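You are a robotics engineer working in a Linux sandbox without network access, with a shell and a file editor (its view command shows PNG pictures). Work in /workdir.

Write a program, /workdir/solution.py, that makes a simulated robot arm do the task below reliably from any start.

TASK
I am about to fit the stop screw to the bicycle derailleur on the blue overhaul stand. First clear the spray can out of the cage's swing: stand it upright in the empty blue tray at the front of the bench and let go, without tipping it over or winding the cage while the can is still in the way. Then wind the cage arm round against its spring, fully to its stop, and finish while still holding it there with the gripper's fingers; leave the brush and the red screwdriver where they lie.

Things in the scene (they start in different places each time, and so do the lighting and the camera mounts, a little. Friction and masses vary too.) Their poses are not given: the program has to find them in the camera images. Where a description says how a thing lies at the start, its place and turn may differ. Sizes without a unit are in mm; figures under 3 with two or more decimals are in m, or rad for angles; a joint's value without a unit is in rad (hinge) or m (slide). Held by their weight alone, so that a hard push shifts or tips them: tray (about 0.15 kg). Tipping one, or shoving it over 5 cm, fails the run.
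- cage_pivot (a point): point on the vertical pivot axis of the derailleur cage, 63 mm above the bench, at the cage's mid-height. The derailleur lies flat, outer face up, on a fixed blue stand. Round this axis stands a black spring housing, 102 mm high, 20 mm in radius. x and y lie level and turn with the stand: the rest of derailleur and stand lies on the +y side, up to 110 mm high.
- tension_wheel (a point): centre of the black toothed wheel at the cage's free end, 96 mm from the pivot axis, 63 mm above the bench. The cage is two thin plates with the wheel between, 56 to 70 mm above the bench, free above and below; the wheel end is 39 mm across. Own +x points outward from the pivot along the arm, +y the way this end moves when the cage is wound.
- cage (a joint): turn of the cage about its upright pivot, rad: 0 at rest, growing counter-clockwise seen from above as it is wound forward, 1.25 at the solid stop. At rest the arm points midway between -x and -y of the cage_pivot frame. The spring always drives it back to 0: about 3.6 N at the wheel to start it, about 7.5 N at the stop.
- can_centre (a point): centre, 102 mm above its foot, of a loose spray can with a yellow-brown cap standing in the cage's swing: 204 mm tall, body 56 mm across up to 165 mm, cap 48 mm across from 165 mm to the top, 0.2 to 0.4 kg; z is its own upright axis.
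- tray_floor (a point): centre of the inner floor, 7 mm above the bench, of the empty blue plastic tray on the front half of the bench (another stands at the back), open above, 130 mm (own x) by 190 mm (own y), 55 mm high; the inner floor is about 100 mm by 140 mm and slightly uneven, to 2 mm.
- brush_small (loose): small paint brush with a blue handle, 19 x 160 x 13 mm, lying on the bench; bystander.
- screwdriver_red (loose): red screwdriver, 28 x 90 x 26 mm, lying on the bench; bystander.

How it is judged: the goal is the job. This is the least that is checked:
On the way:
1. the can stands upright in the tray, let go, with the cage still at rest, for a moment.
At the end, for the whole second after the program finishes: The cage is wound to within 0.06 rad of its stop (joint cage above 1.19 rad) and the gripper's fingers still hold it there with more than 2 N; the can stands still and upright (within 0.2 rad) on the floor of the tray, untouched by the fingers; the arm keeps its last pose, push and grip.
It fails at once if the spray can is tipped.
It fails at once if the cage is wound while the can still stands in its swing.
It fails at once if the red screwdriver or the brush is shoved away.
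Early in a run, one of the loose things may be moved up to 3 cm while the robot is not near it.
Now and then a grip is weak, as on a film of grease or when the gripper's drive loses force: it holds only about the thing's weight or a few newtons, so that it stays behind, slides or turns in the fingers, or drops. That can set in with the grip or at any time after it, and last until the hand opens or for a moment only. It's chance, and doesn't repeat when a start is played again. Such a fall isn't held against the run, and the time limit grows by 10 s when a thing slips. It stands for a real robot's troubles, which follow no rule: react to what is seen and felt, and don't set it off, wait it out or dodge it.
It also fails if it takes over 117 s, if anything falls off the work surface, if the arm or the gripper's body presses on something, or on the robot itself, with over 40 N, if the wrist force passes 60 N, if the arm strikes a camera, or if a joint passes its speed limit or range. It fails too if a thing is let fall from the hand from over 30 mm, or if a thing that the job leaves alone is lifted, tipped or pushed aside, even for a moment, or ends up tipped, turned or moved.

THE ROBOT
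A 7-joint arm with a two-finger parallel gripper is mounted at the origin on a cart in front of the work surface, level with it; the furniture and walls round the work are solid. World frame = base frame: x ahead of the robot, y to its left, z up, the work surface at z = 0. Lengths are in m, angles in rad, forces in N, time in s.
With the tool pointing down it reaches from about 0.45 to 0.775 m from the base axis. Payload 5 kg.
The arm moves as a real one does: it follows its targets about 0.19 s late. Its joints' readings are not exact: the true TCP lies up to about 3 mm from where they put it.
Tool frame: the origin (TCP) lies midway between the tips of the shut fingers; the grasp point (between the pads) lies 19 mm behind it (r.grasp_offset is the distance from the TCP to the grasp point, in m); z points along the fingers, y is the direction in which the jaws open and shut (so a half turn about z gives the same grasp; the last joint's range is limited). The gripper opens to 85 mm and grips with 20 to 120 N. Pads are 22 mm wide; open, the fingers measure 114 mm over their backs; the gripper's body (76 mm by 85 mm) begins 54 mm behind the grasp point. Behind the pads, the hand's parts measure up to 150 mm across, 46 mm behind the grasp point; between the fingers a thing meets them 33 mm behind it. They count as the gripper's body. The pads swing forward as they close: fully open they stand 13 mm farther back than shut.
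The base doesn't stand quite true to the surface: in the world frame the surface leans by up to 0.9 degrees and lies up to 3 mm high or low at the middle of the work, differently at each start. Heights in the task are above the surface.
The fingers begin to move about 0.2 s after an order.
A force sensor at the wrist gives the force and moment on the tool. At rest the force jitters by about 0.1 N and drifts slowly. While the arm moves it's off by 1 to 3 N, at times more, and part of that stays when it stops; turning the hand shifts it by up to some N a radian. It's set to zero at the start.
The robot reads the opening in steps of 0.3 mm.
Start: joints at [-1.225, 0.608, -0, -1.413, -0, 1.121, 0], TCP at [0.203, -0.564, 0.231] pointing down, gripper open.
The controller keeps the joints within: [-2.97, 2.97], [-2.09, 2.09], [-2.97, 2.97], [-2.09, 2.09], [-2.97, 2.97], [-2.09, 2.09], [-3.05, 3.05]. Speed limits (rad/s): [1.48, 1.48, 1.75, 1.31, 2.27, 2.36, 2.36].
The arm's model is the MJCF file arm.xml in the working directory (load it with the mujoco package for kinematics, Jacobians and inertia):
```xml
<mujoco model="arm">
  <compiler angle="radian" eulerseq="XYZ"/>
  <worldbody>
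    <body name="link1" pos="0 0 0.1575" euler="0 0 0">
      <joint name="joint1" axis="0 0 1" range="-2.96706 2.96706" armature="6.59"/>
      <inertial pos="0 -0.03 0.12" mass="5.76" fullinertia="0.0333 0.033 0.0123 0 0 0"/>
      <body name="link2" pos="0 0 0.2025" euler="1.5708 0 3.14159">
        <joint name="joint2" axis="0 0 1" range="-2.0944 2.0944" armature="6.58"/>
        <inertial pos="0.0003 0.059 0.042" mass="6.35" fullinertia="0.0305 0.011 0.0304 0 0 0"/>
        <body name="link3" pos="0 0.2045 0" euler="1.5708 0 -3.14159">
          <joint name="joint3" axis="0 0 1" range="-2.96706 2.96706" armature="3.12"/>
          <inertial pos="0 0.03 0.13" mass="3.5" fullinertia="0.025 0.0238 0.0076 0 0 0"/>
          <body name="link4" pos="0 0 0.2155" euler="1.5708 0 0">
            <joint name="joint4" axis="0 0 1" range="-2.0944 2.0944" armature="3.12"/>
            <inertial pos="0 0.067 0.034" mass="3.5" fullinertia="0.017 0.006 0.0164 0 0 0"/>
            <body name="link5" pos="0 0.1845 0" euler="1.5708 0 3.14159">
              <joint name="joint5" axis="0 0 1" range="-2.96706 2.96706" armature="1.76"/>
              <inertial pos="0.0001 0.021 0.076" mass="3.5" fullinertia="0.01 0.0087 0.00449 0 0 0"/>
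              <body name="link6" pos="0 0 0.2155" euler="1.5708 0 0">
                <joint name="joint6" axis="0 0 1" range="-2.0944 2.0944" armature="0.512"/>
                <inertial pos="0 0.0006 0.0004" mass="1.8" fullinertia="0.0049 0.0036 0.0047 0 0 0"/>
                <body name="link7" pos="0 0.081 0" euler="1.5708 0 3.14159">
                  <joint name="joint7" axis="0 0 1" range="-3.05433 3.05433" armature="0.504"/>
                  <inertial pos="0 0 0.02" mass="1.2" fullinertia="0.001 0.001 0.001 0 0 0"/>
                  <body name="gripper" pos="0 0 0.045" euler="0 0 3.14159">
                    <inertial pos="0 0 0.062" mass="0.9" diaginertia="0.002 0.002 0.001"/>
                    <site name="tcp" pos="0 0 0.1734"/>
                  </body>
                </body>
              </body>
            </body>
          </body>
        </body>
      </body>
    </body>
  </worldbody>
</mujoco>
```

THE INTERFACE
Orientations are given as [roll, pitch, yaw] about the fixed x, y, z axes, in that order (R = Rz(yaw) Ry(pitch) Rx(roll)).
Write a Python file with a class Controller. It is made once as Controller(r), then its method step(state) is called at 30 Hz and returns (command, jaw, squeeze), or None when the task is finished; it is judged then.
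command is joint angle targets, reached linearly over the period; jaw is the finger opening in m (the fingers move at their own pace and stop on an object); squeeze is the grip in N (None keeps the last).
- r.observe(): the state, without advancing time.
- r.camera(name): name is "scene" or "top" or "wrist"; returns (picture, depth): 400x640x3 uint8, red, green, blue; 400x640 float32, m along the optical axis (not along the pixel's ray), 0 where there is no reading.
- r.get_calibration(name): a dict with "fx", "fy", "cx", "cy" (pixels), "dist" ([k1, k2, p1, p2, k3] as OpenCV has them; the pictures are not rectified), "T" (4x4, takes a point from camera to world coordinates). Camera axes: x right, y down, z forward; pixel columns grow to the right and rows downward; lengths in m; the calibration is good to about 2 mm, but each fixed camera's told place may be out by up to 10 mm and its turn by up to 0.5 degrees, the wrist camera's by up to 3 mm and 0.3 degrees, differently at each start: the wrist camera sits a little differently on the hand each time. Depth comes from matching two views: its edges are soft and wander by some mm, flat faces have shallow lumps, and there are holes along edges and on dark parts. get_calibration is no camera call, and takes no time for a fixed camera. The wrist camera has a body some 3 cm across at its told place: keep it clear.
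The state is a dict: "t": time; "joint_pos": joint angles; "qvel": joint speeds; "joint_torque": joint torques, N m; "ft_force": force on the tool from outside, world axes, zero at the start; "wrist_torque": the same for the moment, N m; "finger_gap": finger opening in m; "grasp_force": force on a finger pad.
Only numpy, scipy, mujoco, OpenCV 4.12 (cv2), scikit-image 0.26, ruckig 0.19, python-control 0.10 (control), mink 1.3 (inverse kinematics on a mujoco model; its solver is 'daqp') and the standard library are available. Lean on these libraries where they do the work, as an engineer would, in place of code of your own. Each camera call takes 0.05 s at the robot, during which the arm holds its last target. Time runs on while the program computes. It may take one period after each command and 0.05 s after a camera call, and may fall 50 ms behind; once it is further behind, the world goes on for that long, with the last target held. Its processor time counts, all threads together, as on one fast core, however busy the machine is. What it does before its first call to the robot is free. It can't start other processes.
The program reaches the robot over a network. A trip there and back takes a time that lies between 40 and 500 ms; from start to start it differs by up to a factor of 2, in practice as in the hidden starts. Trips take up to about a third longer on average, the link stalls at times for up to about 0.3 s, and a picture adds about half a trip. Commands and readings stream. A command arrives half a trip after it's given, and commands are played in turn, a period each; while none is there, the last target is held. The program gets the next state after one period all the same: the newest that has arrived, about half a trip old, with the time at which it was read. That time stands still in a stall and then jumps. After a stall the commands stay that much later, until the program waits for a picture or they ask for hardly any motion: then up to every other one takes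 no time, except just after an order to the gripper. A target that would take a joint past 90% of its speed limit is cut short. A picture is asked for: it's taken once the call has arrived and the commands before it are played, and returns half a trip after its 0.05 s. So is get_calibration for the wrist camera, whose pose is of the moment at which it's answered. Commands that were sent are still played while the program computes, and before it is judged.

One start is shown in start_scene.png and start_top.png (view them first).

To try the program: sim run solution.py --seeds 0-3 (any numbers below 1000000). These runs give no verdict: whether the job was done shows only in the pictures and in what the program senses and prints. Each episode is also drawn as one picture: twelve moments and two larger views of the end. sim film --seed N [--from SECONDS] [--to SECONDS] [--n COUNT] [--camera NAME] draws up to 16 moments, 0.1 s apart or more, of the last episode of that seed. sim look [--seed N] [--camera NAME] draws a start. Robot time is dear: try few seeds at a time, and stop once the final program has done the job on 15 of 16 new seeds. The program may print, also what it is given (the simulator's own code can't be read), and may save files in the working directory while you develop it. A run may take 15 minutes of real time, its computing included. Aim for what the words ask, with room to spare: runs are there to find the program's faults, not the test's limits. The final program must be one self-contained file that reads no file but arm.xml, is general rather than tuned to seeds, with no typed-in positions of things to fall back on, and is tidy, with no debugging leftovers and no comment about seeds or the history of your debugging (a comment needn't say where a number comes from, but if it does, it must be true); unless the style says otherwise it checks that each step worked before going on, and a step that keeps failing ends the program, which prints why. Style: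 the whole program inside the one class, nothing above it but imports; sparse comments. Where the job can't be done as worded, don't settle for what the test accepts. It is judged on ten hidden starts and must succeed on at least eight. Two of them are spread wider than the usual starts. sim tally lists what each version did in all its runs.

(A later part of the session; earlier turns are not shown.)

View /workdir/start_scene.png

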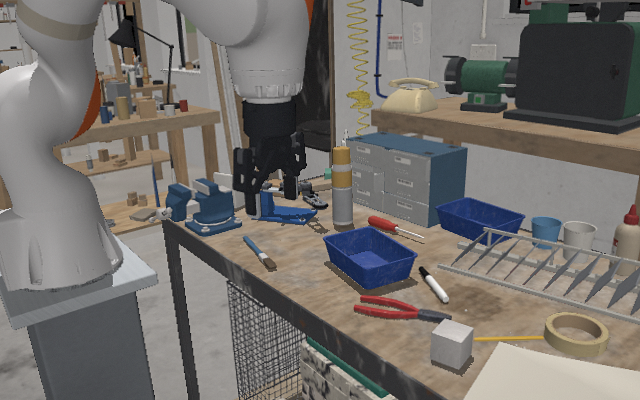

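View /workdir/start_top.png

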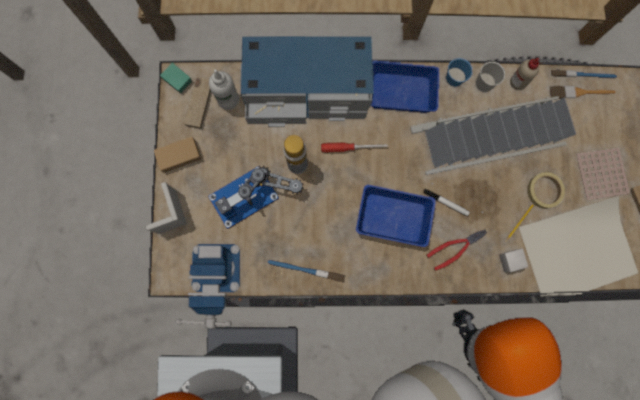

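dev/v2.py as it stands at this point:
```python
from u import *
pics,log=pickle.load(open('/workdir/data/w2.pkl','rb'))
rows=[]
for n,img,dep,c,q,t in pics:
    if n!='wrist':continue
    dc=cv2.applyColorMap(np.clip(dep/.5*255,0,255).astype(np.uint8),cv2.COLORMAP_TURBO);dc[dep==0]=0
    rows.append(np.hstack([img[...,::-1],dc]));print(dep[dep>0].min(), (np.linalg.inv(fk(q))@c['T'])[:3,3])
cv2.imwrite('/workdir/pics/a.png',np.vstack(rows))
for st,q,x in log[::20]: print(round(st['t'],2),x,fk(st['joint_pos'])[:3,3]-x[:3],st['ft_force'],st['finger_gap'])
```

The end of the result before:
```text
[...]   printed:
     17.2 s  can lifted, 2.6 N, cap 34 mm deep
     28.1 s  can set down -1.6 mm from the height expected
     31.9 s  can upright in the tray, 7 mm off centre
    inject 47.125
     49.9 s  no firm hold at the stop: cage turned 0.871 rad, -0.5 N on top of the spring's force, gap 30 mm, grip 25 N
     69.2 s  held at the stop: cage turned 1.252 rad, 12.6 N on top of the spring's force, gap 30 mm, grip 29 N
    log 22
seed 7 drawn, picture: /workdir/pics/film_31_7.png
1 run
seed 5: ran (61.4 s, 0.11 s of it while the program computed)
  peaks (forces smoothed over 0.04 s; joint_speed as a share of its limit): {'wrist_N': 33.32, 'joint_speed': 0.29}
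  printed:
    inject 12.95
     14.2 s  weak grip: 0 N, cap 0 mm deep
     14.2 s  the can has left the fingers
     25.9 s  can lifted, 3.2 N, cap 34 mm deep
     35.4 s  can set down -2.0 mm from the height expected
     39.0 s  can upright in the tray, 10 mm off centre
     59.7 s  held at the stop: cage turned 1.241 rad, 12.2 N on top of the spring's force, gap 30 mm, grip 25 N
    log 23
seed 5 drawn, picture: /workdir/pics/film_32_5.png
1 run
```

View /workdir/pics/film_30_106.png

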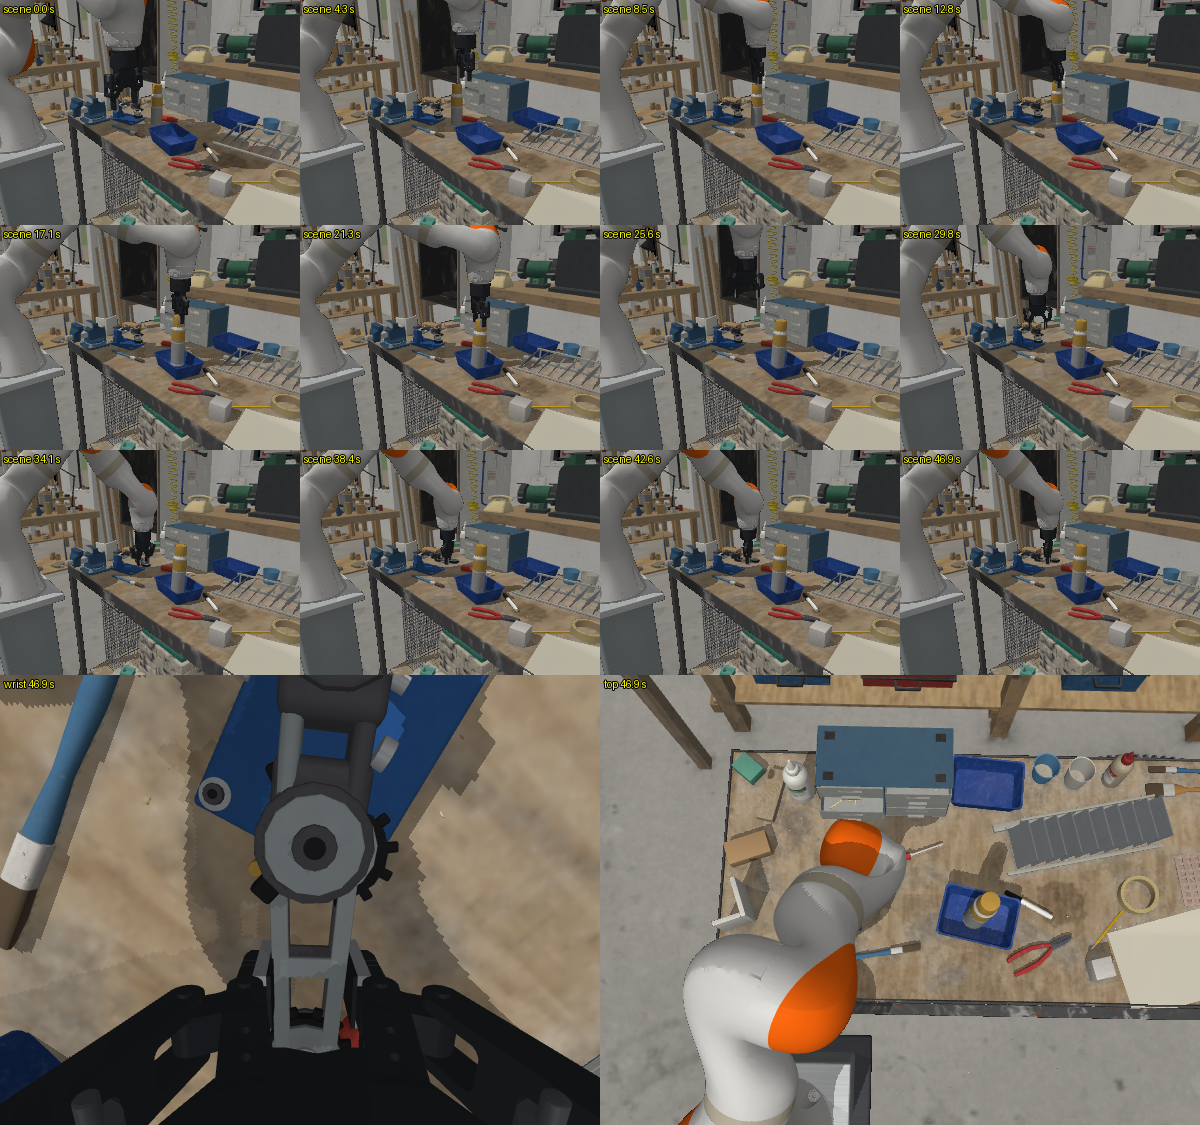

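```bash
cd /workdir; sed -n '196,275p;385,600p' solution.py; awk 'length>120' solution.py; python -m pyflakes solution.py 2>/dev/null
```

```bash
cd /workdir; sim run solution.py --seeds 200-203
```

```text
    def weak(self):
        return self.state["grasp_force"] < self.SQUEEZE / 2

    def release(self):
        yield from self.set_jaw(self.OPEN)
        if self.state["finger_gap"] < 0.075:
            raise self.Failed("the fingers do not open")
        yield from self.move([*self.pose[:2], self.TRAVEL, self.pose[3]], 0.15)

    def approach_cage(self, cage):
        """Measure the cage from close above."""
        # The camera faces the pivot, which keeps it inside the swing and away from the can.
        yaw = self.wrap(cage.angle + np.pi - 1) + 1
        yield from self.move([*cage.wheel, self.TRAVEL, yaw])
        for height in (0.135, 0.15, 0.18):
            view = yield from self.look(cage.wheel, yaw, height, -0.01)
            seen = self.measure_cage(view, cage.pivot)
            if seen:
                return seen
        raise self.Failed("the wrist camera cannot measure the cage")

    def wind_cage(self, cage):
        yaw = self.pose[3] + self.wrap(cage.angle + np.pi - self.pose[3])

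        def arc(distance):
            # Arm and fingers give under the spring's load, so the cage turns a little less than the target.
            turn = distance / self.HOLD_RADIUS
            xy = cage.pivot + self.HOLD_RADIUS * self.unit(cage.angle + turn)
            return np.r_[xy, cage.bench(xy) + self.HOLD_HEIGHT, yaw + 0.96 * turn]

        def resistance():
            return (self.force() - idle)[:2] @ self.unit(self.pose[3] + np.pi / 2)

        def jammed():
            return np.linalg.norm(self.force() - idle) > 42

        def slipped():
            return abs(self.state["finger_gap"] - self.HOLD_WIDTH) > 0.006 or self.weak()

        at, stop = 0.003, self.STOP * self.HOLD_RADIUS
        wide, loose = self.HOLD_WIDTH + 0.030, self.HOLD_WIDTH + 0.005
        self.jaw = wide
        yield from self.move(arc(at) + [0, 0, 0.075, 0])
        yield from self.guarded(arc(at), 0.05, "straddling the cage")
        idle = self.force()

        for short in (0.007, 0.010, 0.012, 0.012):
            # The arm rides loosely between the pads so that it can follow its own circle.
            yield from self.set_jaw(loose)
            at = yield from self.follow(arc, at, stop - short, 0.02, jammed)
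            yield from self.settle()
            if jammed() and at < stop - 0.012:
                raise self.Failed(f"the cage jams at {at / self.HOLD_RADIUS:.2f} rad")
            yield from self.set_jaw(0.015)
            spring = resistance()
            at = yield from self.creep(arc, at, stop + 0.012, 0.0011,
                                       lambda: resistance() > spring + 6 or jammed() or slipped())
            yield from self.settle()
            seen = self.arm_direction(self.scan("wrist"), cage, self.STOP)
            turned = at / self.HOLD_RADIUS if seen is None else seen - cage.rest
            yield
            yield from self.pause(0.2)
            report = (f"{'hand' if seen is None else 'cage'} turned {turned:.3f} rad, "
                      f"{resistance() - spring:.1f} N on top of the spring's force, "
                      f"gap {self.state['finger_gap'] * 1e3:.0f} mm, grip {self.state['grasp_force']:.0f} N")
            if resistance() > spring + 5 and turned > self.STOP - 0.05 and not slipped() and not jammed():
                self.say(f"held at the stop: {report}")
                return
            self.say(f"no firm hold at the stop: {report}")
            at = yield from self.follow(arc, at, stop - 0.012, 0.02)
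            yield from self.set_jaw(self.OPEN)
            yield from self.settle()
        raise self.Failed("cannot hold the cage at its stop")

    # Motion

    def tool(self):
        self.sensed.update(self.state["joint_pos"])
        return self.sensed.get_transform_frame_to_world("tcp", "site").as_matrix()

            yield

    # Perception

    def add_camera(self, name):
        lens = self.lens[name] = self.r.get_calibration(name)
        matrix = np.array([[lens["fx"], 0, lens["cx"]], [0, lens["fy"], lens["cy"]], [0, 0, 1]])
        pixels = np.dstack(np.meshgrid(np.arange(640), np.arange(400))).astype(np.float32)
        flat = cv2.undistortPoints(pixels.reshape(-1, 1, 2), matrix, np.asarray(lens["dist"]))
        self.rays[name] = np.dstack([flat.reshape(400, 640, 2), np.ones((400, 640), np.float32)])

    def look(self, xy, yaw, height=TRAVEL, back=0.03):
        yield from self.move([*(xy - back * self.unit(yaw)), height, yaw])
        yield from self.settle()
        return self.scan("wrist")

    def scan(self, name):
        """A picture as world points, with heights above the bench plane fitted in it."""
        picture, depth = self.r.camera(name)
        T = self.tool() @ self.mount if name == "wrist" else self.lens[name]["T"]
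        rays = self.rays[name] @ T[:3, :3].T.astype(np.float32)
        points = rays * depth[..., None] + T[:3, 3].astype(np.float32)
        sample = points[::5, ::5][depth[::5, ::5] > 0]
        design, plane = np.c_[sample[:, :2], np.ones(len(sample))], np.zeros(3)
        for band in (0.03, 0.012, 0.006, 0.003, 0.003):
            near = np.abs(sample[:, 2] - design @ plane) < band
            plane = np.linalg.lstsq(design[near], sample[near, 2], rcond=None)[0]
        height = np.where(depth > 0, points[..., 2] - points[..., :2] @ plane[:2] - plane[2], np.nan)
        hue, sat, val = cv2.split(cv2.cvtColor(picture, cv2.COLOR_RGB2HSV))
        return SimpleNamespace(
            points=points, height=height, rays=rays, eye=T[:3, 3], valid=depth > 0, focal=self.lens[name]["fx"],
            bench=lambda xy: float(plane @ [*xy, 1]),
            yellow=(hue > 12) & (hue < 34) & (sat > 70) & (val > 40),
            blue=(hue > 105) & (hue < 130) & (sat > 90) & (val > 20))

    @staticmethod
    def project(view, mask, z):
        """Where the rays of the masked pixels meet the level z."""
        rays = view.rays[mask]
        return view.eye[:2] + rays[:, :2] * ((z - view.eye[2]) / rays[:, 2:])

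    @staticmethod
    def blobs(mask, least):
        closed = cv2.morphologyEx(mask.astype(np.uint8), cv2.MORPH_CLOSE, np.ones((5, 5), np.uint8))
        count, labels, stats, _ = cv2.connectedComponentsWithStats(closed)
        return [(labels == i) & mask for i in range(1, count) if stats[i, cv2.CC_STAT_AREA] >= least]

    @staticmethod
    def fit_face(points):
        """The points on the topmost flat face, and that face's tilt."""
        face = points[:, 2] > np.percentile(points[:, 2], 80) - 0.003
        for _ in range(4):
            rel = points - points[face].mean(axis=0)
            slope = np.linalg.lstsq(rel[face, :2], rel[face, 2], rcond=None)[0]
            miss = np.abs(rel[:, 2] - rel[:, :2] @ slope)
            face = miss <= max(3 * np.median(miss[face]), 0.001)
        return miss < max(4 * np.median(miss[face]), 0.004), float(np.arctan(np.linalg.norm(slope)))

    def fit_disc(self, view, mask, z, guess, radius):
        """Centre of a level disc at z, from the outline of its mask; None if there is no such disc."""
        radius -= 1.5 * (view.eye[2] - z) / view.focal  # soft depth edges shrink the mask
        closed = cv2.morphologyEx(mask.astype(np.uint8), cv2.MORPH_CLOSE, np.ones((3, 3), np.uint8))
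        edge = self.project(view, closed > cv2.erode(closed, np.ones((3, 3), np.uint8)), z)
        edge = edge[np.abs(np.linalg.norm(edge - guess, axis=1) - radius) < 0.008]
        if len(edge) < 20:
            return None

        def miss(p):
            return np.linalg.norm(edge - p[:2], axis=1) - p[2]

        fit = least_squares(miss, [*guess, radius], loss="cauchy", f_scale=0.001, x_scale=0.001).x
        on = edge[np.abs(miss(fit)) < 0.002] - fit[:2]
        sectors = np.unique(np.floor(np.arctan2(on[:, 1], on[:, 0]) * 6 / np.pi))
        return fit[:2] if len(sectors) >= 7 and abs(fit[2] - radius) < 0.005 else None

    def find_can(self, view):
        """The upright can, known by the top of its cap."""
        for blob in self.blobs(view.yellow & (view.height > 0.19) & (view.height < 0.23), 80):
            face = blob.copy()
            face[blob], tilt = self.fit_face(view.points[blob])
            centre = np.median(view.points[face], axis=0).astype(float)
            xy = self.fit_disc(view, face, centre[2], centre[:2], self.CAP_RADIUS)
            if xy is not None and np.linalg.norm(xy) < 0.85:
                return SimpleNamespace(xy=xy, z=centre[2], height=centre[2] - view.bench(xy), tilt=tilt)
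        return None

    def cap_depth(self, view):
        """How deep the cap sits between the fingers; 0 if it is not there."""
        rel = view.points[view.valid] - self.tool()[:3, 3]
        rel = rel[(np.linalg.norm(rel[:, :2], axis=1) < 0.014) & (rel[:, 2] > 0) & (rel[:, 2] < 0.05)]
        return 0.0 if len(rel) < 300 or self.lost() else float(np.median(rel[:, 2]))

    def blue_rims(self, view):
        """For each blue thing with a low floor, its points at the height of a tray's rim."""
        for blob in self.blobs(view.blue, 1200):
            rim = blob & (np.abs(view.height - self.TRAY_RIM + 0.002) < 0.010)
            if rim.sum() > 100 and np.mean(view.height[blob] < self.TRAY_FLOOR + 0.012) > 0.1:
                yield self.project(view, rim, view.bench(view.points[rim][:, :2].mean(axis=0)) + self.TRAY_RIM)

    def fit_tray(self, view, rim, xy, angle):
        """Fit the tray's outline to a whole or partly seen rim; None if it does not match."""
        rim = rim[::1 + len(rim) // 400]

        def beyond(p):
            return np.abs(self.in_frame(rim - p[:2], p[2])) - np.array(self.TRAY_SIZE) / 2 + 0.004

        fit = least_squares(lambda p: beyond(p).max(axis=1), [*xy, angle],
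                            loss="soft_l1", f_scale=0.003, x_scale=[1, 1, 10]).x
        on = np.abs(beyond(fit)) < 0.007
        if on.any(axis=1).mean() < 0.85 or on.mean(axis=0).min() < 0.12:
            return None
        return SimpleNamespace(xy=fit[:2], angle=fit[2], bench=view.bench(fit[:2]))

    def find_tray(self, view):
        """The front one of the blue trays, if it is wholly in view."""
        found = []
        for rim in self.blue_rims(view):
            xy, size, angle = cv2.minAreaRect(rim.astype(np.float32))
            if np.abs(np.sort(size) - self.TRAY_SIZE).max() < 0.02 and np.linalg.norm(xy) < 0.85:
                found.append(self.fit_tray(view, rim, xy, np.radians(angle + 90 * (size[0] > size[1]))))
        return min(filter(None, found), key=lambda tray: tray.xy[0], default=None)

    def track_tray(self, view, tray):
        """Where the tray stands now, or where it stood if too little of it is in view."""
        for rim in self.blue_rims(view):
            if np.linalg.norm(rim.mean(axis=0) - tray.xy) < 0.1:
                seen = self.fit_tray(view, rim, tray.xy, tray.angle)
                if seen and np.linalg.norm(seen.xy - tray.xy) < 0.06:
                    return seen
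        return tray

    def find_cage(self, view, near, within=0.19):
        """Match housing, arm and free-standing wheel end to a height map; the pivot must lie near a point."""
        cell, half = 0.003, 90
        index = np.round((view.points[view.valid][:, :2] - near) / cell).astype(int) + half
        inside = ((index >= 0) & (index <= 2 * half)).all(axis=1)
        index, height = index[inside], view.height[view.valid][inside]

        def grid(flags):
            counts = np.zeros((2 * half + 1, 2 * half + 1), np.float32)
            counts[tuple(index[flags].T)] = 1
            return counts

        radius = np.hypot(*np.mgrid[-12:13, -12:13]) * cell
        known = grid(height < 0.13)

        def share(flags, kernel):
            kernel = kernel.astype(np.float32)
            seen = np.maximum(cv2.filter2D(known, -1, kernel), 0.4 * kernel.sum())
            return cv2.filter2D(grid(flags), -1, kernel) / seen

        level = np.abs(height - self.CAGE_TOP + 0.002) < 0.012
        housing = share(np.abs(height - self.HOUSING_TOP) < 0.012, radius < 0.017)
        arm = share(level, radius < 0.015)
        wheel = arm * (1 - share((height > 0.04) & (height < 0.13), (radius > 0.025) & (radius < 0.036)))
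        pivots = np.argwhere(housing > 0.5)
        pivots = pivots[np.linalg.norm(pivots - half, axis=1) * cell < within]
        if not len(pivots):
            return None
        angles = np.linspace(-np.pi, np.pi, 180, endpoint=False)

        def along(image, distance):
            at = pivots.T[:, :, None] + self.unit(angles)[:, None, :] * distance / cell
            return ndimage.map_coordinates(image, at, order=1)

        score = housing[tuple(pivots.T)][:, None] * along(wheel, self.ARM)
        score *= np.minimum(along(arm, 0.042), 0.35) * np.minimum(along(arm, 0.065), 0.35) / 0.35 ** 2
        i, j = np.unravel_index(score.argmax(), score.shape)
        if score[i, j] < 0.3:
            return None
        pivot = near + (pivots[i] - half) * cell
        return SimpleNamespace(pivot=pivot, wheel=pivot + self.ARM * self.unit(angles[j]), angle=angles[j])

    def measure_cage(self, view, near):
        """Refine the match with circles round the housing's top and the wheel end."""
        rough = self.find_cage(view, near, 0.06)
        if not rough:
            return None
        pivot, wheel = (
            self.fit_disc(view, np.abs(view.height - top) < 0.005, view.bench(guess) + top, guess, 0.017)
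            for guess, top in ((rough.pivot, self.HOUSING_TOP), (rough.wheel, self.CAGE_TOP)))
        if pivot is None or wheel is None or abs(np.linalg.norm(wheel - pivot) - self.ARM) > 0.007:
            return None
        cage = SimpleNamespace(pivot=pivot, angle=np.arctan2(*(wheel - pivot)[::-1]), bench=view.bench)
        cage.rest = self.arm_direction(view, cage, 0.0)
        return None if cage.rest is None else cage

    def arm_direction(self, view, cage, turn):
        """Direction of the cage's arm just outside the housing, sought near the given turn."""
        def level(height, band):
            z = cage.bench(cage.pivot) + height
            return view.valid & (np.abs(view.points[..., 2] - z) < band), z

        pivot = self.fit_disc(view, *level(self.HOUSING_TOP, 0.005), cage.pivot, 0.017)
        if pivot is None:
            return None
        along, across = self.in_frame(self.project(view, *level(self.CAGE_TOP, 0.003)) - pivot, cage.angle + turn).T
        across = across[(np.abs(along - 0.037) < 0.004) & (np.abs(across) < 0.028)]
        if len(across) < 30:
            return None
        low, high = np.percentile(across, [1, 99])
        if abs(high - low - self.HOLD_WIDTH) > 0.004:
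            return None
        return cage.angle + turn + np.arctan2((low + high) / 2, 0.037)

    @staticmethod
    def unit(angle):
        return np.array([np.cos(angle), np.sin(angle)])

    @staticmethod
    def in_frame(xy, angle):
        c, s = np.cos(angle), np.sin(angle)
        return xy @ np.array([[c, -s], [s, c]])

    @staticmethod
    def wrap(angle):
```

```text
seed 200: ran (61.49 s, 0.22 s of it while the program computed)
  peaks (forces smoothed over 0.04 s; joint_speed as a share of its limit): {'wrist_N': 31.22, 'joint_speed': 0.36}
  printed:
     16.4 s  can lifted, 2.0 N, cap 34 mm deep
     28.5 s  can set down -2.4 mm from the height expected
     32.5 s  can upright in the tray, 9 mm off centre
     59.6 s  held at the stop: cage turned 1.245 rad, 12.2 N on top of the spring's force, gap 30 mm, grip 30 N
seed 201: ran (63.17 s, 0.58 s of it while the program computed)
  peaks (forces smoothed over 0.04 s; joint_speed as a share of its limit): {'wrist_N': 28.93, 'joint_speed': 0.34}
  printed:
     17.0 s  can lifted, 3.8 N, cap 34 mm deep
     29.8 s  can set down -3.1 mm from the height expected
     33.8 s  can upright in the tray, 7 mm off centre
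     61.3 s  held at the stop: cage turned 1.241 rad, 11.4 N on top of the spring's force, gap 30 mm, grip 31 N
seed 202: ran (61.45 s, 0.29 s of it while the program computed)
  peaks (forces smoothed over 0.04 s; joint_speed as a share of its limit): {'wrist_N': 30.73, 'joint_speed': 0.31}
  printed:
     16.3 s  can lifted, 2.3 N, cap 34 mm deep
     27.9 s  can set down -2.2 mm from the height expected
     31.7 s  can upright in the tray, 10 mm off centre
     59.6 s  held at the stop: cage turned 1.256 rad, 12.1 N on top of the spring's force, gap 30 mm, grip 30 N
seed 203: ran (72.65 s, 0.18 s of it while the program computed)
  peaks (forces smoothed over 0.04 s; joint_speed as a share of its limit): {'wrist_N': 30.31, 'joint_speed': 0.31}
  printed:
     14.1 s  weak grip: 8 N, cap 24 mm deep
     16.7 s  can set down -0.7 mm from the height expected
     30.0 s  can lifted, 3.6 N, cap 34 mm deep
     41.1 s  can set down -1.7 mm from the height expected
     45.1 s  can upright in the tray, 7 mm off centre
     70.7 s  held at the stop: cage turned 1.219 rad, 11.3 N on top of the spring's force, gap 30 mm, grip 31 N
seed 200 drawn, picture: /workdir/pics/film_36_200.png
seed 201 drawn, picture: /workdir/pics/film_36_201.png
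seed 202 drawn, picture: /workdir/pics/film_36_202.png
seed 203 drawn, picture: /workdir/pics/film_36_203.png
4 run
```

View /workdir/pics/film_36_203.png

```bash
cd /workdir; sim run solution.py --seeds 204-207
```

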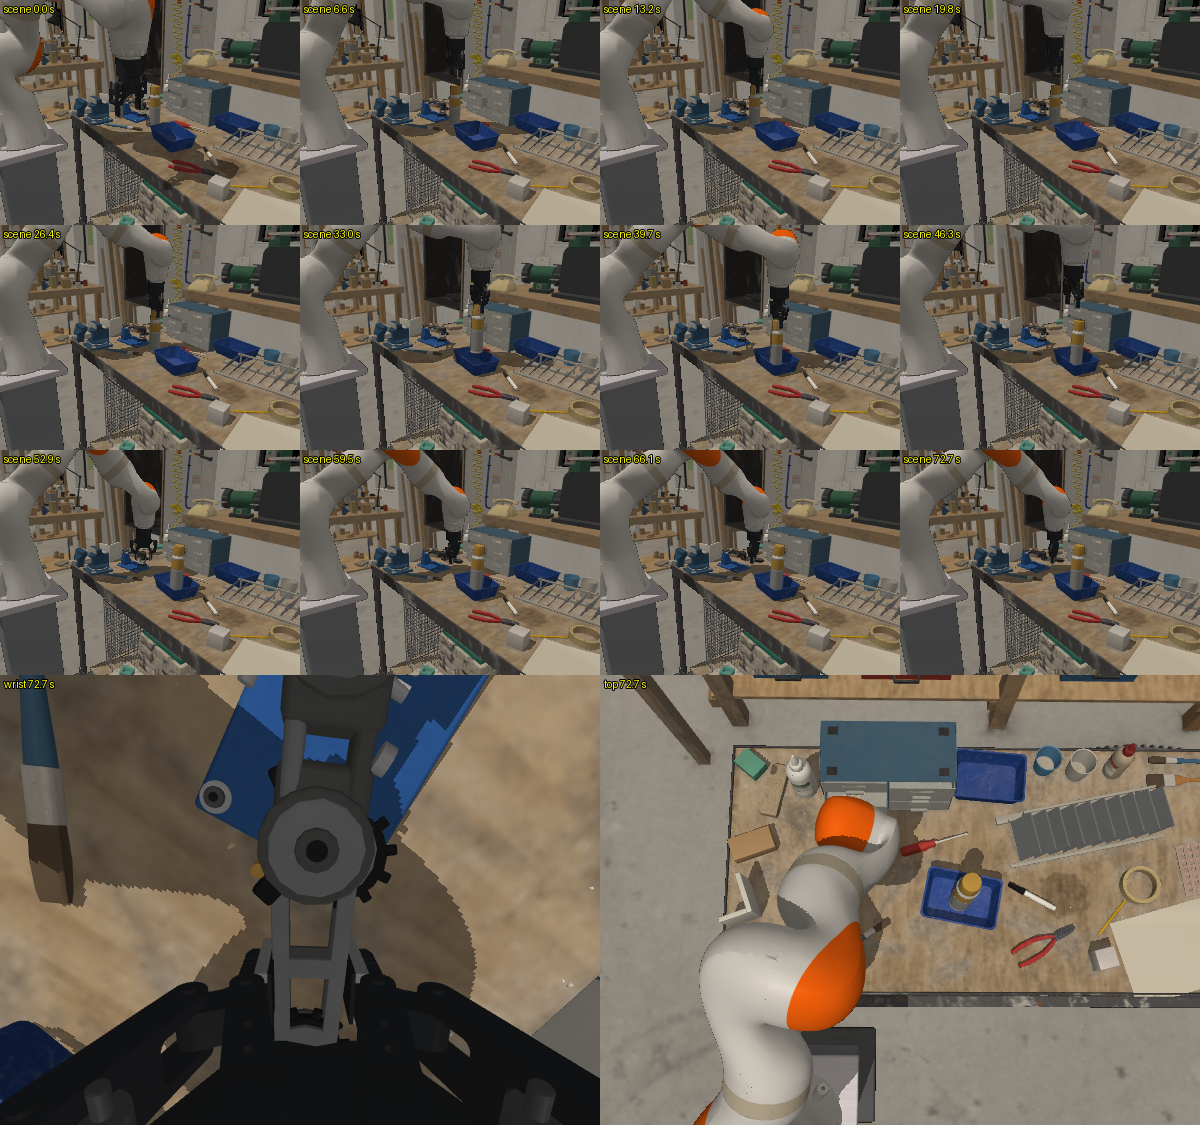

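```text
seed 204: ran (59.79 s, 0.07 s of it while the program computed)
  peaks (forces smoothed over 0.04 s; joint_speed as a share of its limit): {'wrist_N': 30.34, 'joint_speed': 0.32}
  printed:
     16.5 s  can lifted, 3.1 N, cap 34 mm deep
     27.1 s  can set down -1.3 mm from the height expected
     31.0 s  can upright in the tray, 10 mm off centre
     57.9 s  held at the stop: cage turned 1.252 rad, 11.7 N on top of the spring's force, gap 30 mm, grip 31 N
seed 205: ran (53.69 s, 0.23 s of it while the program computed)
  peaks (forces smoothed over 0.04 s; joint_speed as a share of its limit): {'wrist_N': 33.81, 'joint_speed': 0.35}
  printed:
     15.0 s  can lifted, 2.4 N, cap 34 mm deep
     24.8 s  can set down -2.0 mm from the height expected
     28.4 s  can upright in the tray, 9 mm off centre
     52.0 s  held at the stop: cage turned 1.238 rad, 11.5 N on top of the spring's force, gap 30 mm, grip 28 N
seed 206: ran (58.64 s, 0.23 s of it while the program computed)
  peaks (forces smoothed over 0.04 s; joint_speed as a share of its limit): {'wrist_N': 33.86, 'joint_speed': 0.35}
  printed:
     16.5 s  can lifted, 3.3 N, cap 34 mm deep
     27.1 s  can set down -1.2 mm from the height expected
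     30.9 s  can upright in the tray, 9 mm off centre
     56.7 s  held at the stop: cage turned 1.233 rad, 12.0 N on top of the spring's force, gap 30 mm, grip 30 N
seed 207: ran (50.32 s, 0.18 s of it while the program computed)
  peaks (forces smoothed over 0.04 s; joint_speed as a share of its limit): {'wrist_N': 34.02, 'joint_speed': 0.32}
  printed:
     14.2 s  can lifted, 2.8 N, cap 34 mm deep
     22.9 s  can set down -0.8 mm from the height expected
     26.3 s  can upright in the tray, 10 mm off centre
     48.6 s  held at the stop: cage turned 1.231 rad, 11.9 N on top of the spring's force, gap 30 mm, grip 28 N
seed 204 drawn, picture: /workdir/pics/film_40_204.png
seed 205 drawn, picture: /workdir/pics/film_40_205.png
seed 206 drawn, picture: /workdir/pics/film_40_206.png
seed 207 drawn, picture: /workdir/pics/film_40_207.png
4 run
```

```bash
cd /workdir; sim run solution.py --seeds 208-211
```

```text
seed 208: ran (72.17 s, 0.18 s of it while the program computed)
  peaks (forces smoothed over 0.04 s; joint_speed as a share of its limit): {'wrist_N': 29.59, 'joint_speed': 0.34}
  printed:
     13.9 s  weak grip: 20 N, cap 25 mm deep
     16.4 s  can set down -0.3 mm from the height expected
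     29.5 s  can lifted, 2.4 N, cap 34 mm deep
     41.2 s  can set down -1.6 mm from the height expected
     45.2 s  can upright in the tray, 10 mm off centre
     70.3 s  held at the stop: cage turned 1.239 rad, 10.1 N on top of the spring's force, gap 30 mm, grip 25 N
seed 209: ran (47.96 s, 0.33 s of it while the program computed)
  peaks (forces smoothed over 0.04 s; joint_speed as a share of its limit): {'wrist_N': 33.43, 'joint_speed': 0.32}
  printed:
     13.8 s  can lifted, 2.5 N, cap 34 mm deep
     21.9 s  can set down -0.8 mm from the height expected
     25.2 s  can upright in the tray, 9 mm off centre
     46.4 s  held at the stop: cage turned 1.247 rad, 12.4 N on top of the spring's force, gap 30 mm, grip 30 N
seed 210: ran (59.96 s, 0.19 s of it while the program computed)
  peaks (forces smoothed over 0.04 s; joint_speed as a share of its limit): {'wrist_N': 30.96, 'joint_speed': 0.59}
  printed:
     12.2 s  weak grip: 20 N, cap 24 mm deep
     13.9 s  can set down -0.5 mm from the height expected
     25.2 s  can lifted, 4.0 N, cap 34 mm deep
     33.3 s  can set down -0.9 mm from the height expected
     36.7 s  can upright in the tray, 8 mm off centre
     58.3 s  held at the stop: cage turned 1.267 rad, 12.0 N on top of the spring's force, gap 30 mm, grip 32 N
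seed 211: ran (64.14 s, 0.18 s of it while the program computed)
  peaks (forces smoothed over 0.04 s; joint_speed as a share of its limit): {'wrist_N': 34.06, 'joint_speed': 0.42}
  printed:
     14.9 s  weak grip: 0 N, cap 0 mm deep
     14.9 s  the can has left the fingers
     27.1 s  can lifted, 2.4 N, cap 34 mm deep
     36.5 s  can set down -1.8 mm from the height expected
     40.1 s  can upright in the tray, 7 mm off centre
     62.5 s  held at the stop: cage turned 1.239 rad, 12.0 N on top of the spring's force, gap 30 mm, grip 29 N
seed 208 drawn, picture: /workdir/pics/film_44_208.png
seed 209 drawn, picture: /workdir/pics/film_44_209.png
seed 210 drawn, picture: /workdir/pics/film_44_210.png
seed 211 drawn, picture: /workdir/pics/film_44_211.png
4 run
```

```bash
cd /workdir; sim run solution.py --seeds 212-215; sim film --seed 211 --from 12.2 --to 15.2 --n 12
```

```text
seed 212: ran (58.59 s, 0.42 s of it while the program computed)
  peaks (forces smoothed over 0.04 s; joint_speed as a share of its limit): {'wrist_N': 30.45, 'joint_speed': 0.34}
  printed:
     15.6 s  can lifted, 2.9 N, cap 34 mm deep
     26.0 s  can set down -1.9 mm from the height expected
     29.7 s  can upright in the tray, 9 mm off centre
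     56.9 s  held at the stop: cage turned 1.248 rad, 11.5 N on top of the spring's force, gap 30 mm, grip 27 N
seed 213: ran (52.84 s, 0.53 s of it while the program computed)
  peaks (forces smoothed over 0.04 s; joint_speed as a share of its limit): {'wrist_N': 31.6, 'joint_speed': 0.33}
  printed:
     14.6 s  can lifted, 2.9 N, cap 34 mm deep
     24.9 s  can set down -2.4 mm from the height expected
     28.4 s  can upright in the tray, 8 mm off centre
     51.1 s  held at the stop: cage turned 1.239 rad, 11.7 N on top of the spring's force, gap 30 mm, grip 31 N
seed 214: ran (51.07 s, 0.37 s of it while the program computed)
  peaks (forces smoothed over 0.04 s; joint_speed as a share of its limit): {'wrist_N': 31.82, 'joint_speed': 0.3}
  printed:
     14.2 s  can lifted, 3.0 N, cap 34 mm deep
     23.9 s  can set down -2.5 mm from the height expected
     27.4 s  can upright in the tray, 9 mm off centre
     49.4 s  held at the stop: cage turned 1.243 rad, 11.1 N on top of the spring's force, gap 30 mm, grip 30 N
seed 215: ran (51.35 s, 0.42 s of it while the program computed)
  peaks (forces smoothed over 0.04 s; joint_speed as a share of its limit): {'wrist_N': 30.08, 'joint_speed': 0.35}
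  printed:
     14.7 s  can lifted, 3.7 N, cap 34 mm deep
     23.9 s  can set down -1.8 mm from the height expected
     27.3 s  can upright in the tray, 10 mm off centre
     49.7 s  held at the stop: cage turned 1.244 rad, 10.8 N on top of the spring's force, gap 30 mm, grip 29 N
seed 212 drawn, picture: /workdir/pics/film_48_212.png
seed 213 drawn, picture: /workdir/pics/film_48_213.png
seed 214 drawn, picture: /workdir/pics/film_48_214.png
seed 215 drawn, picture: /workdir/pics/film_48_215.png
4 run
picture: /workdir/pics/part_3_211.png
```

```bash
cd /workdir; sim tally; python - <<'E'
import cv2,glob,numpy as np
W=[];T=[]
for s in range(200,216):
    im=cv2.imread(glob.glob(f'pics/film_*_{s}.png')[0])
    w=im[780:1000,200:420].copy();cv2.putText(w,str(s),(3,18),0,.6,(0,255,0),2);W.append(w)
    a=im[60:200,60:240];b=im[510:650,960:1140];T.append(cv2.resize(np.hstack([a,b]),(440,171)))
rows=[np.hstack(W[i:i+8]) for i in (0,8)]+[np.hstack(T[i:i+4]) for i in range(0,16,4)]
cv2.imwrite('pics/a.png',np.vstack(rows))
E
```

View /workdir/pics/a.png

View /workdir/pics/part_3_211.png

```text
versions 1-3: 14 runs
version 4, dev/inj_lift.py: 1 runs, on seeds 8; peak wrist force 22 N, highest fall 12 mm, largest shift of a thing to be left alone 0 mm
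version 5, dev/inj_rim.py: 1 runs, on seeds 9; peak wrist force 22 N, highest fall 64 mm, largest shift of a thing to be left alone 0 mm
version 6, dev/inj_down.py: 2 runs, on seeds 10; peak wrist force 6 N, highest fall 32 mm, largest shift of a thing to be left alone 0 mm
version 7, dev/inj_cage.py: 1 runs, on seeds 11; peak wrist force 23 N, highest fall 0 mm, largest shift of a thing to be left alone 0 mm
version 8, dev/inj_hover.py: 1 runs, on seeds 12; peak wrist force 6 N, highest fall 47 mm, largest shift of a thing to be left alone 0 mm
version 9, dev/inj_weak.py: 1 runs, on seeds 12; peak wrist force 26 N, highest fall 0 mm, largest shift of a thing to be left alone 0 mm
version 10, solution.py: 4 runs, on seeds 100-103; peak wrist force 40 N, highest fall 0 mm, largest shift of a thing to be left alone 0 mm
version 11, dev/endpic.py: 1 runs, on seeds 101; peak wrist force 27 N, highest fall 0 mm, largest shift of a thing to be left alone 0 mm
version 12, solution.py: 4 runs, on seeds 104-107; peak wrist force 31 N, highest fall 0 mm, largest shift of a thing to be left alone 0 mm
version 13, dev/inj_cage.py: 1 runs, on seeds 7; peak wrist force 30 N, highest fall 0 mm, largest shift of a thing to be left alone 0 mm
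version 14, dev/inj_lift.py: 1 runs, on seeds 5; peak wrist force 33 N, highest fall 43 mm, largest shift of a thing to be left alone 0 mm
version 15, solution.py as it stands: 16 runs, on seeds 200-215; peak wrist force 34 N, highest fall 0 mm, largest shift of a thing to be left alone 0 mm
```

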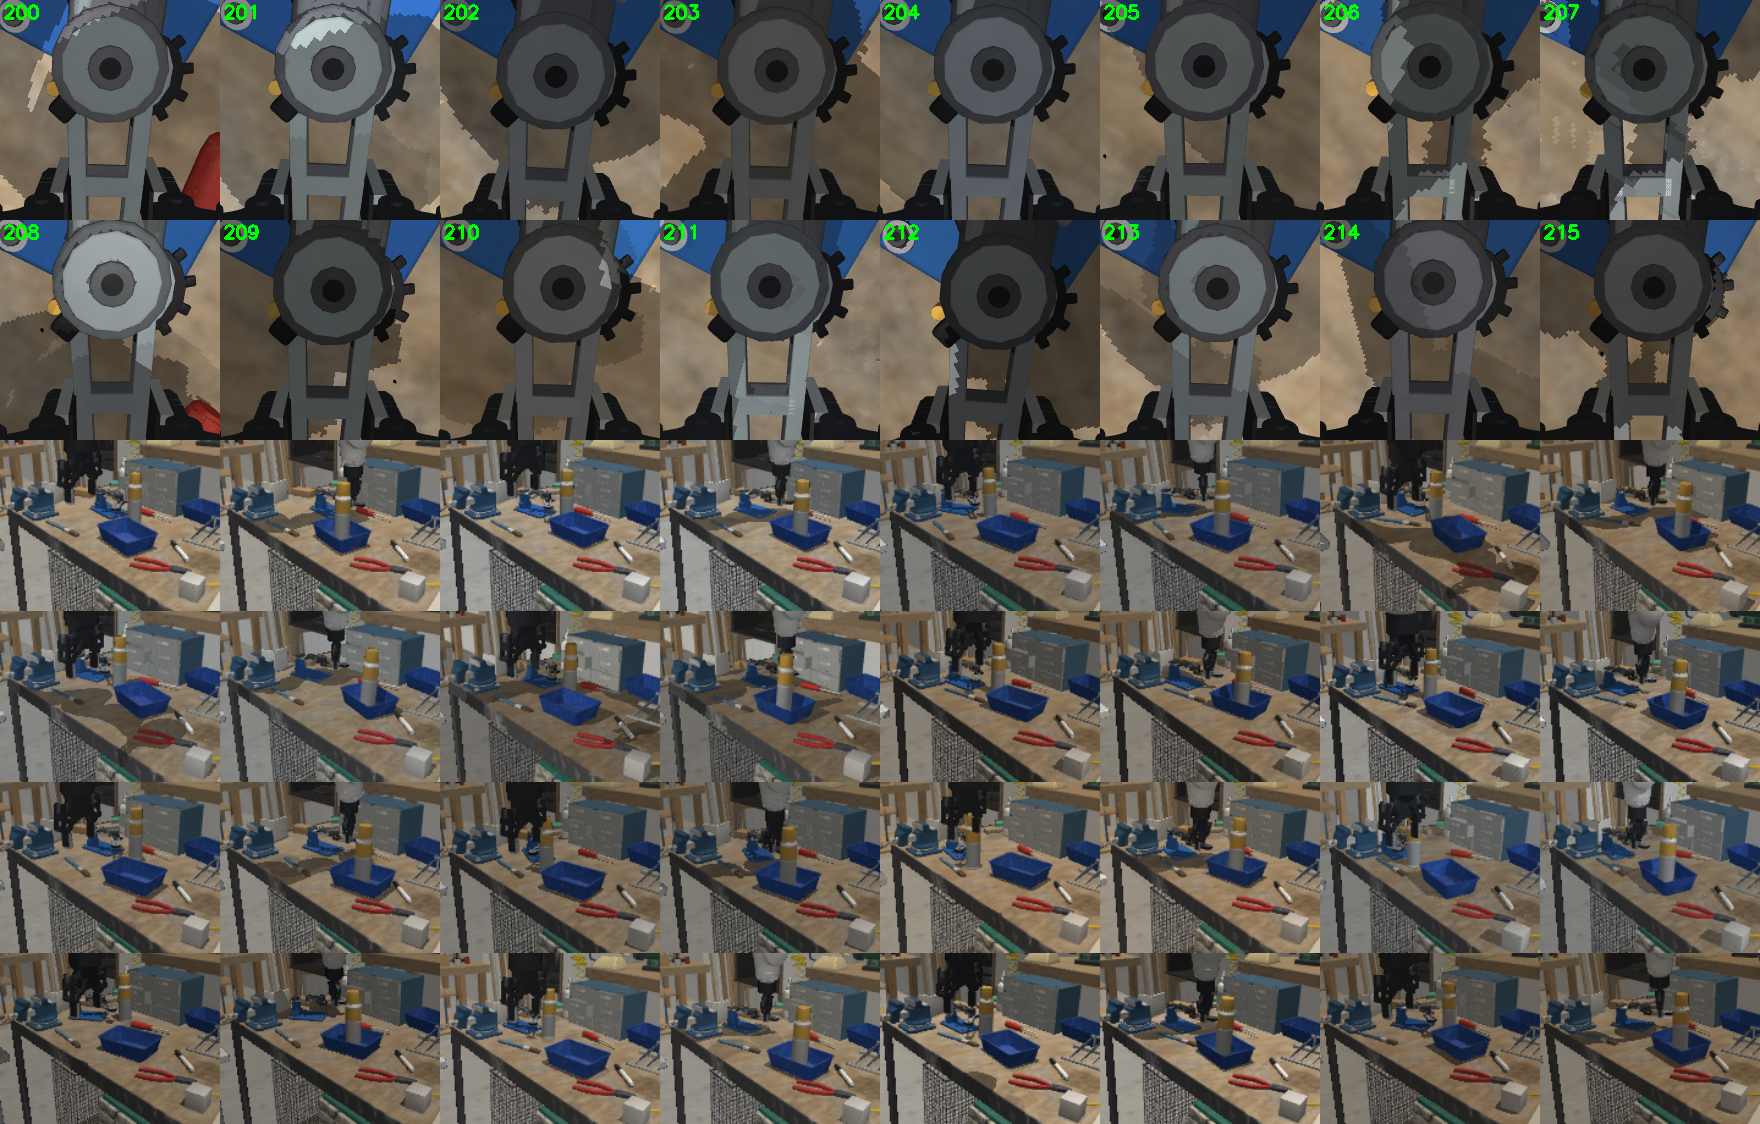

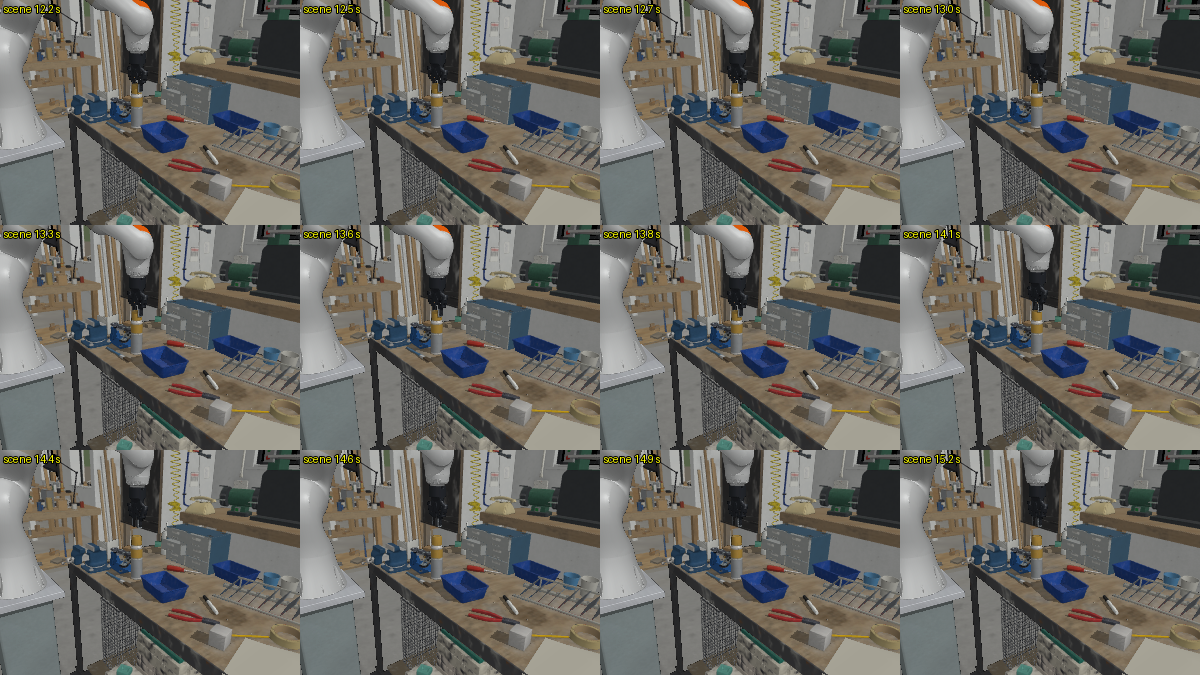

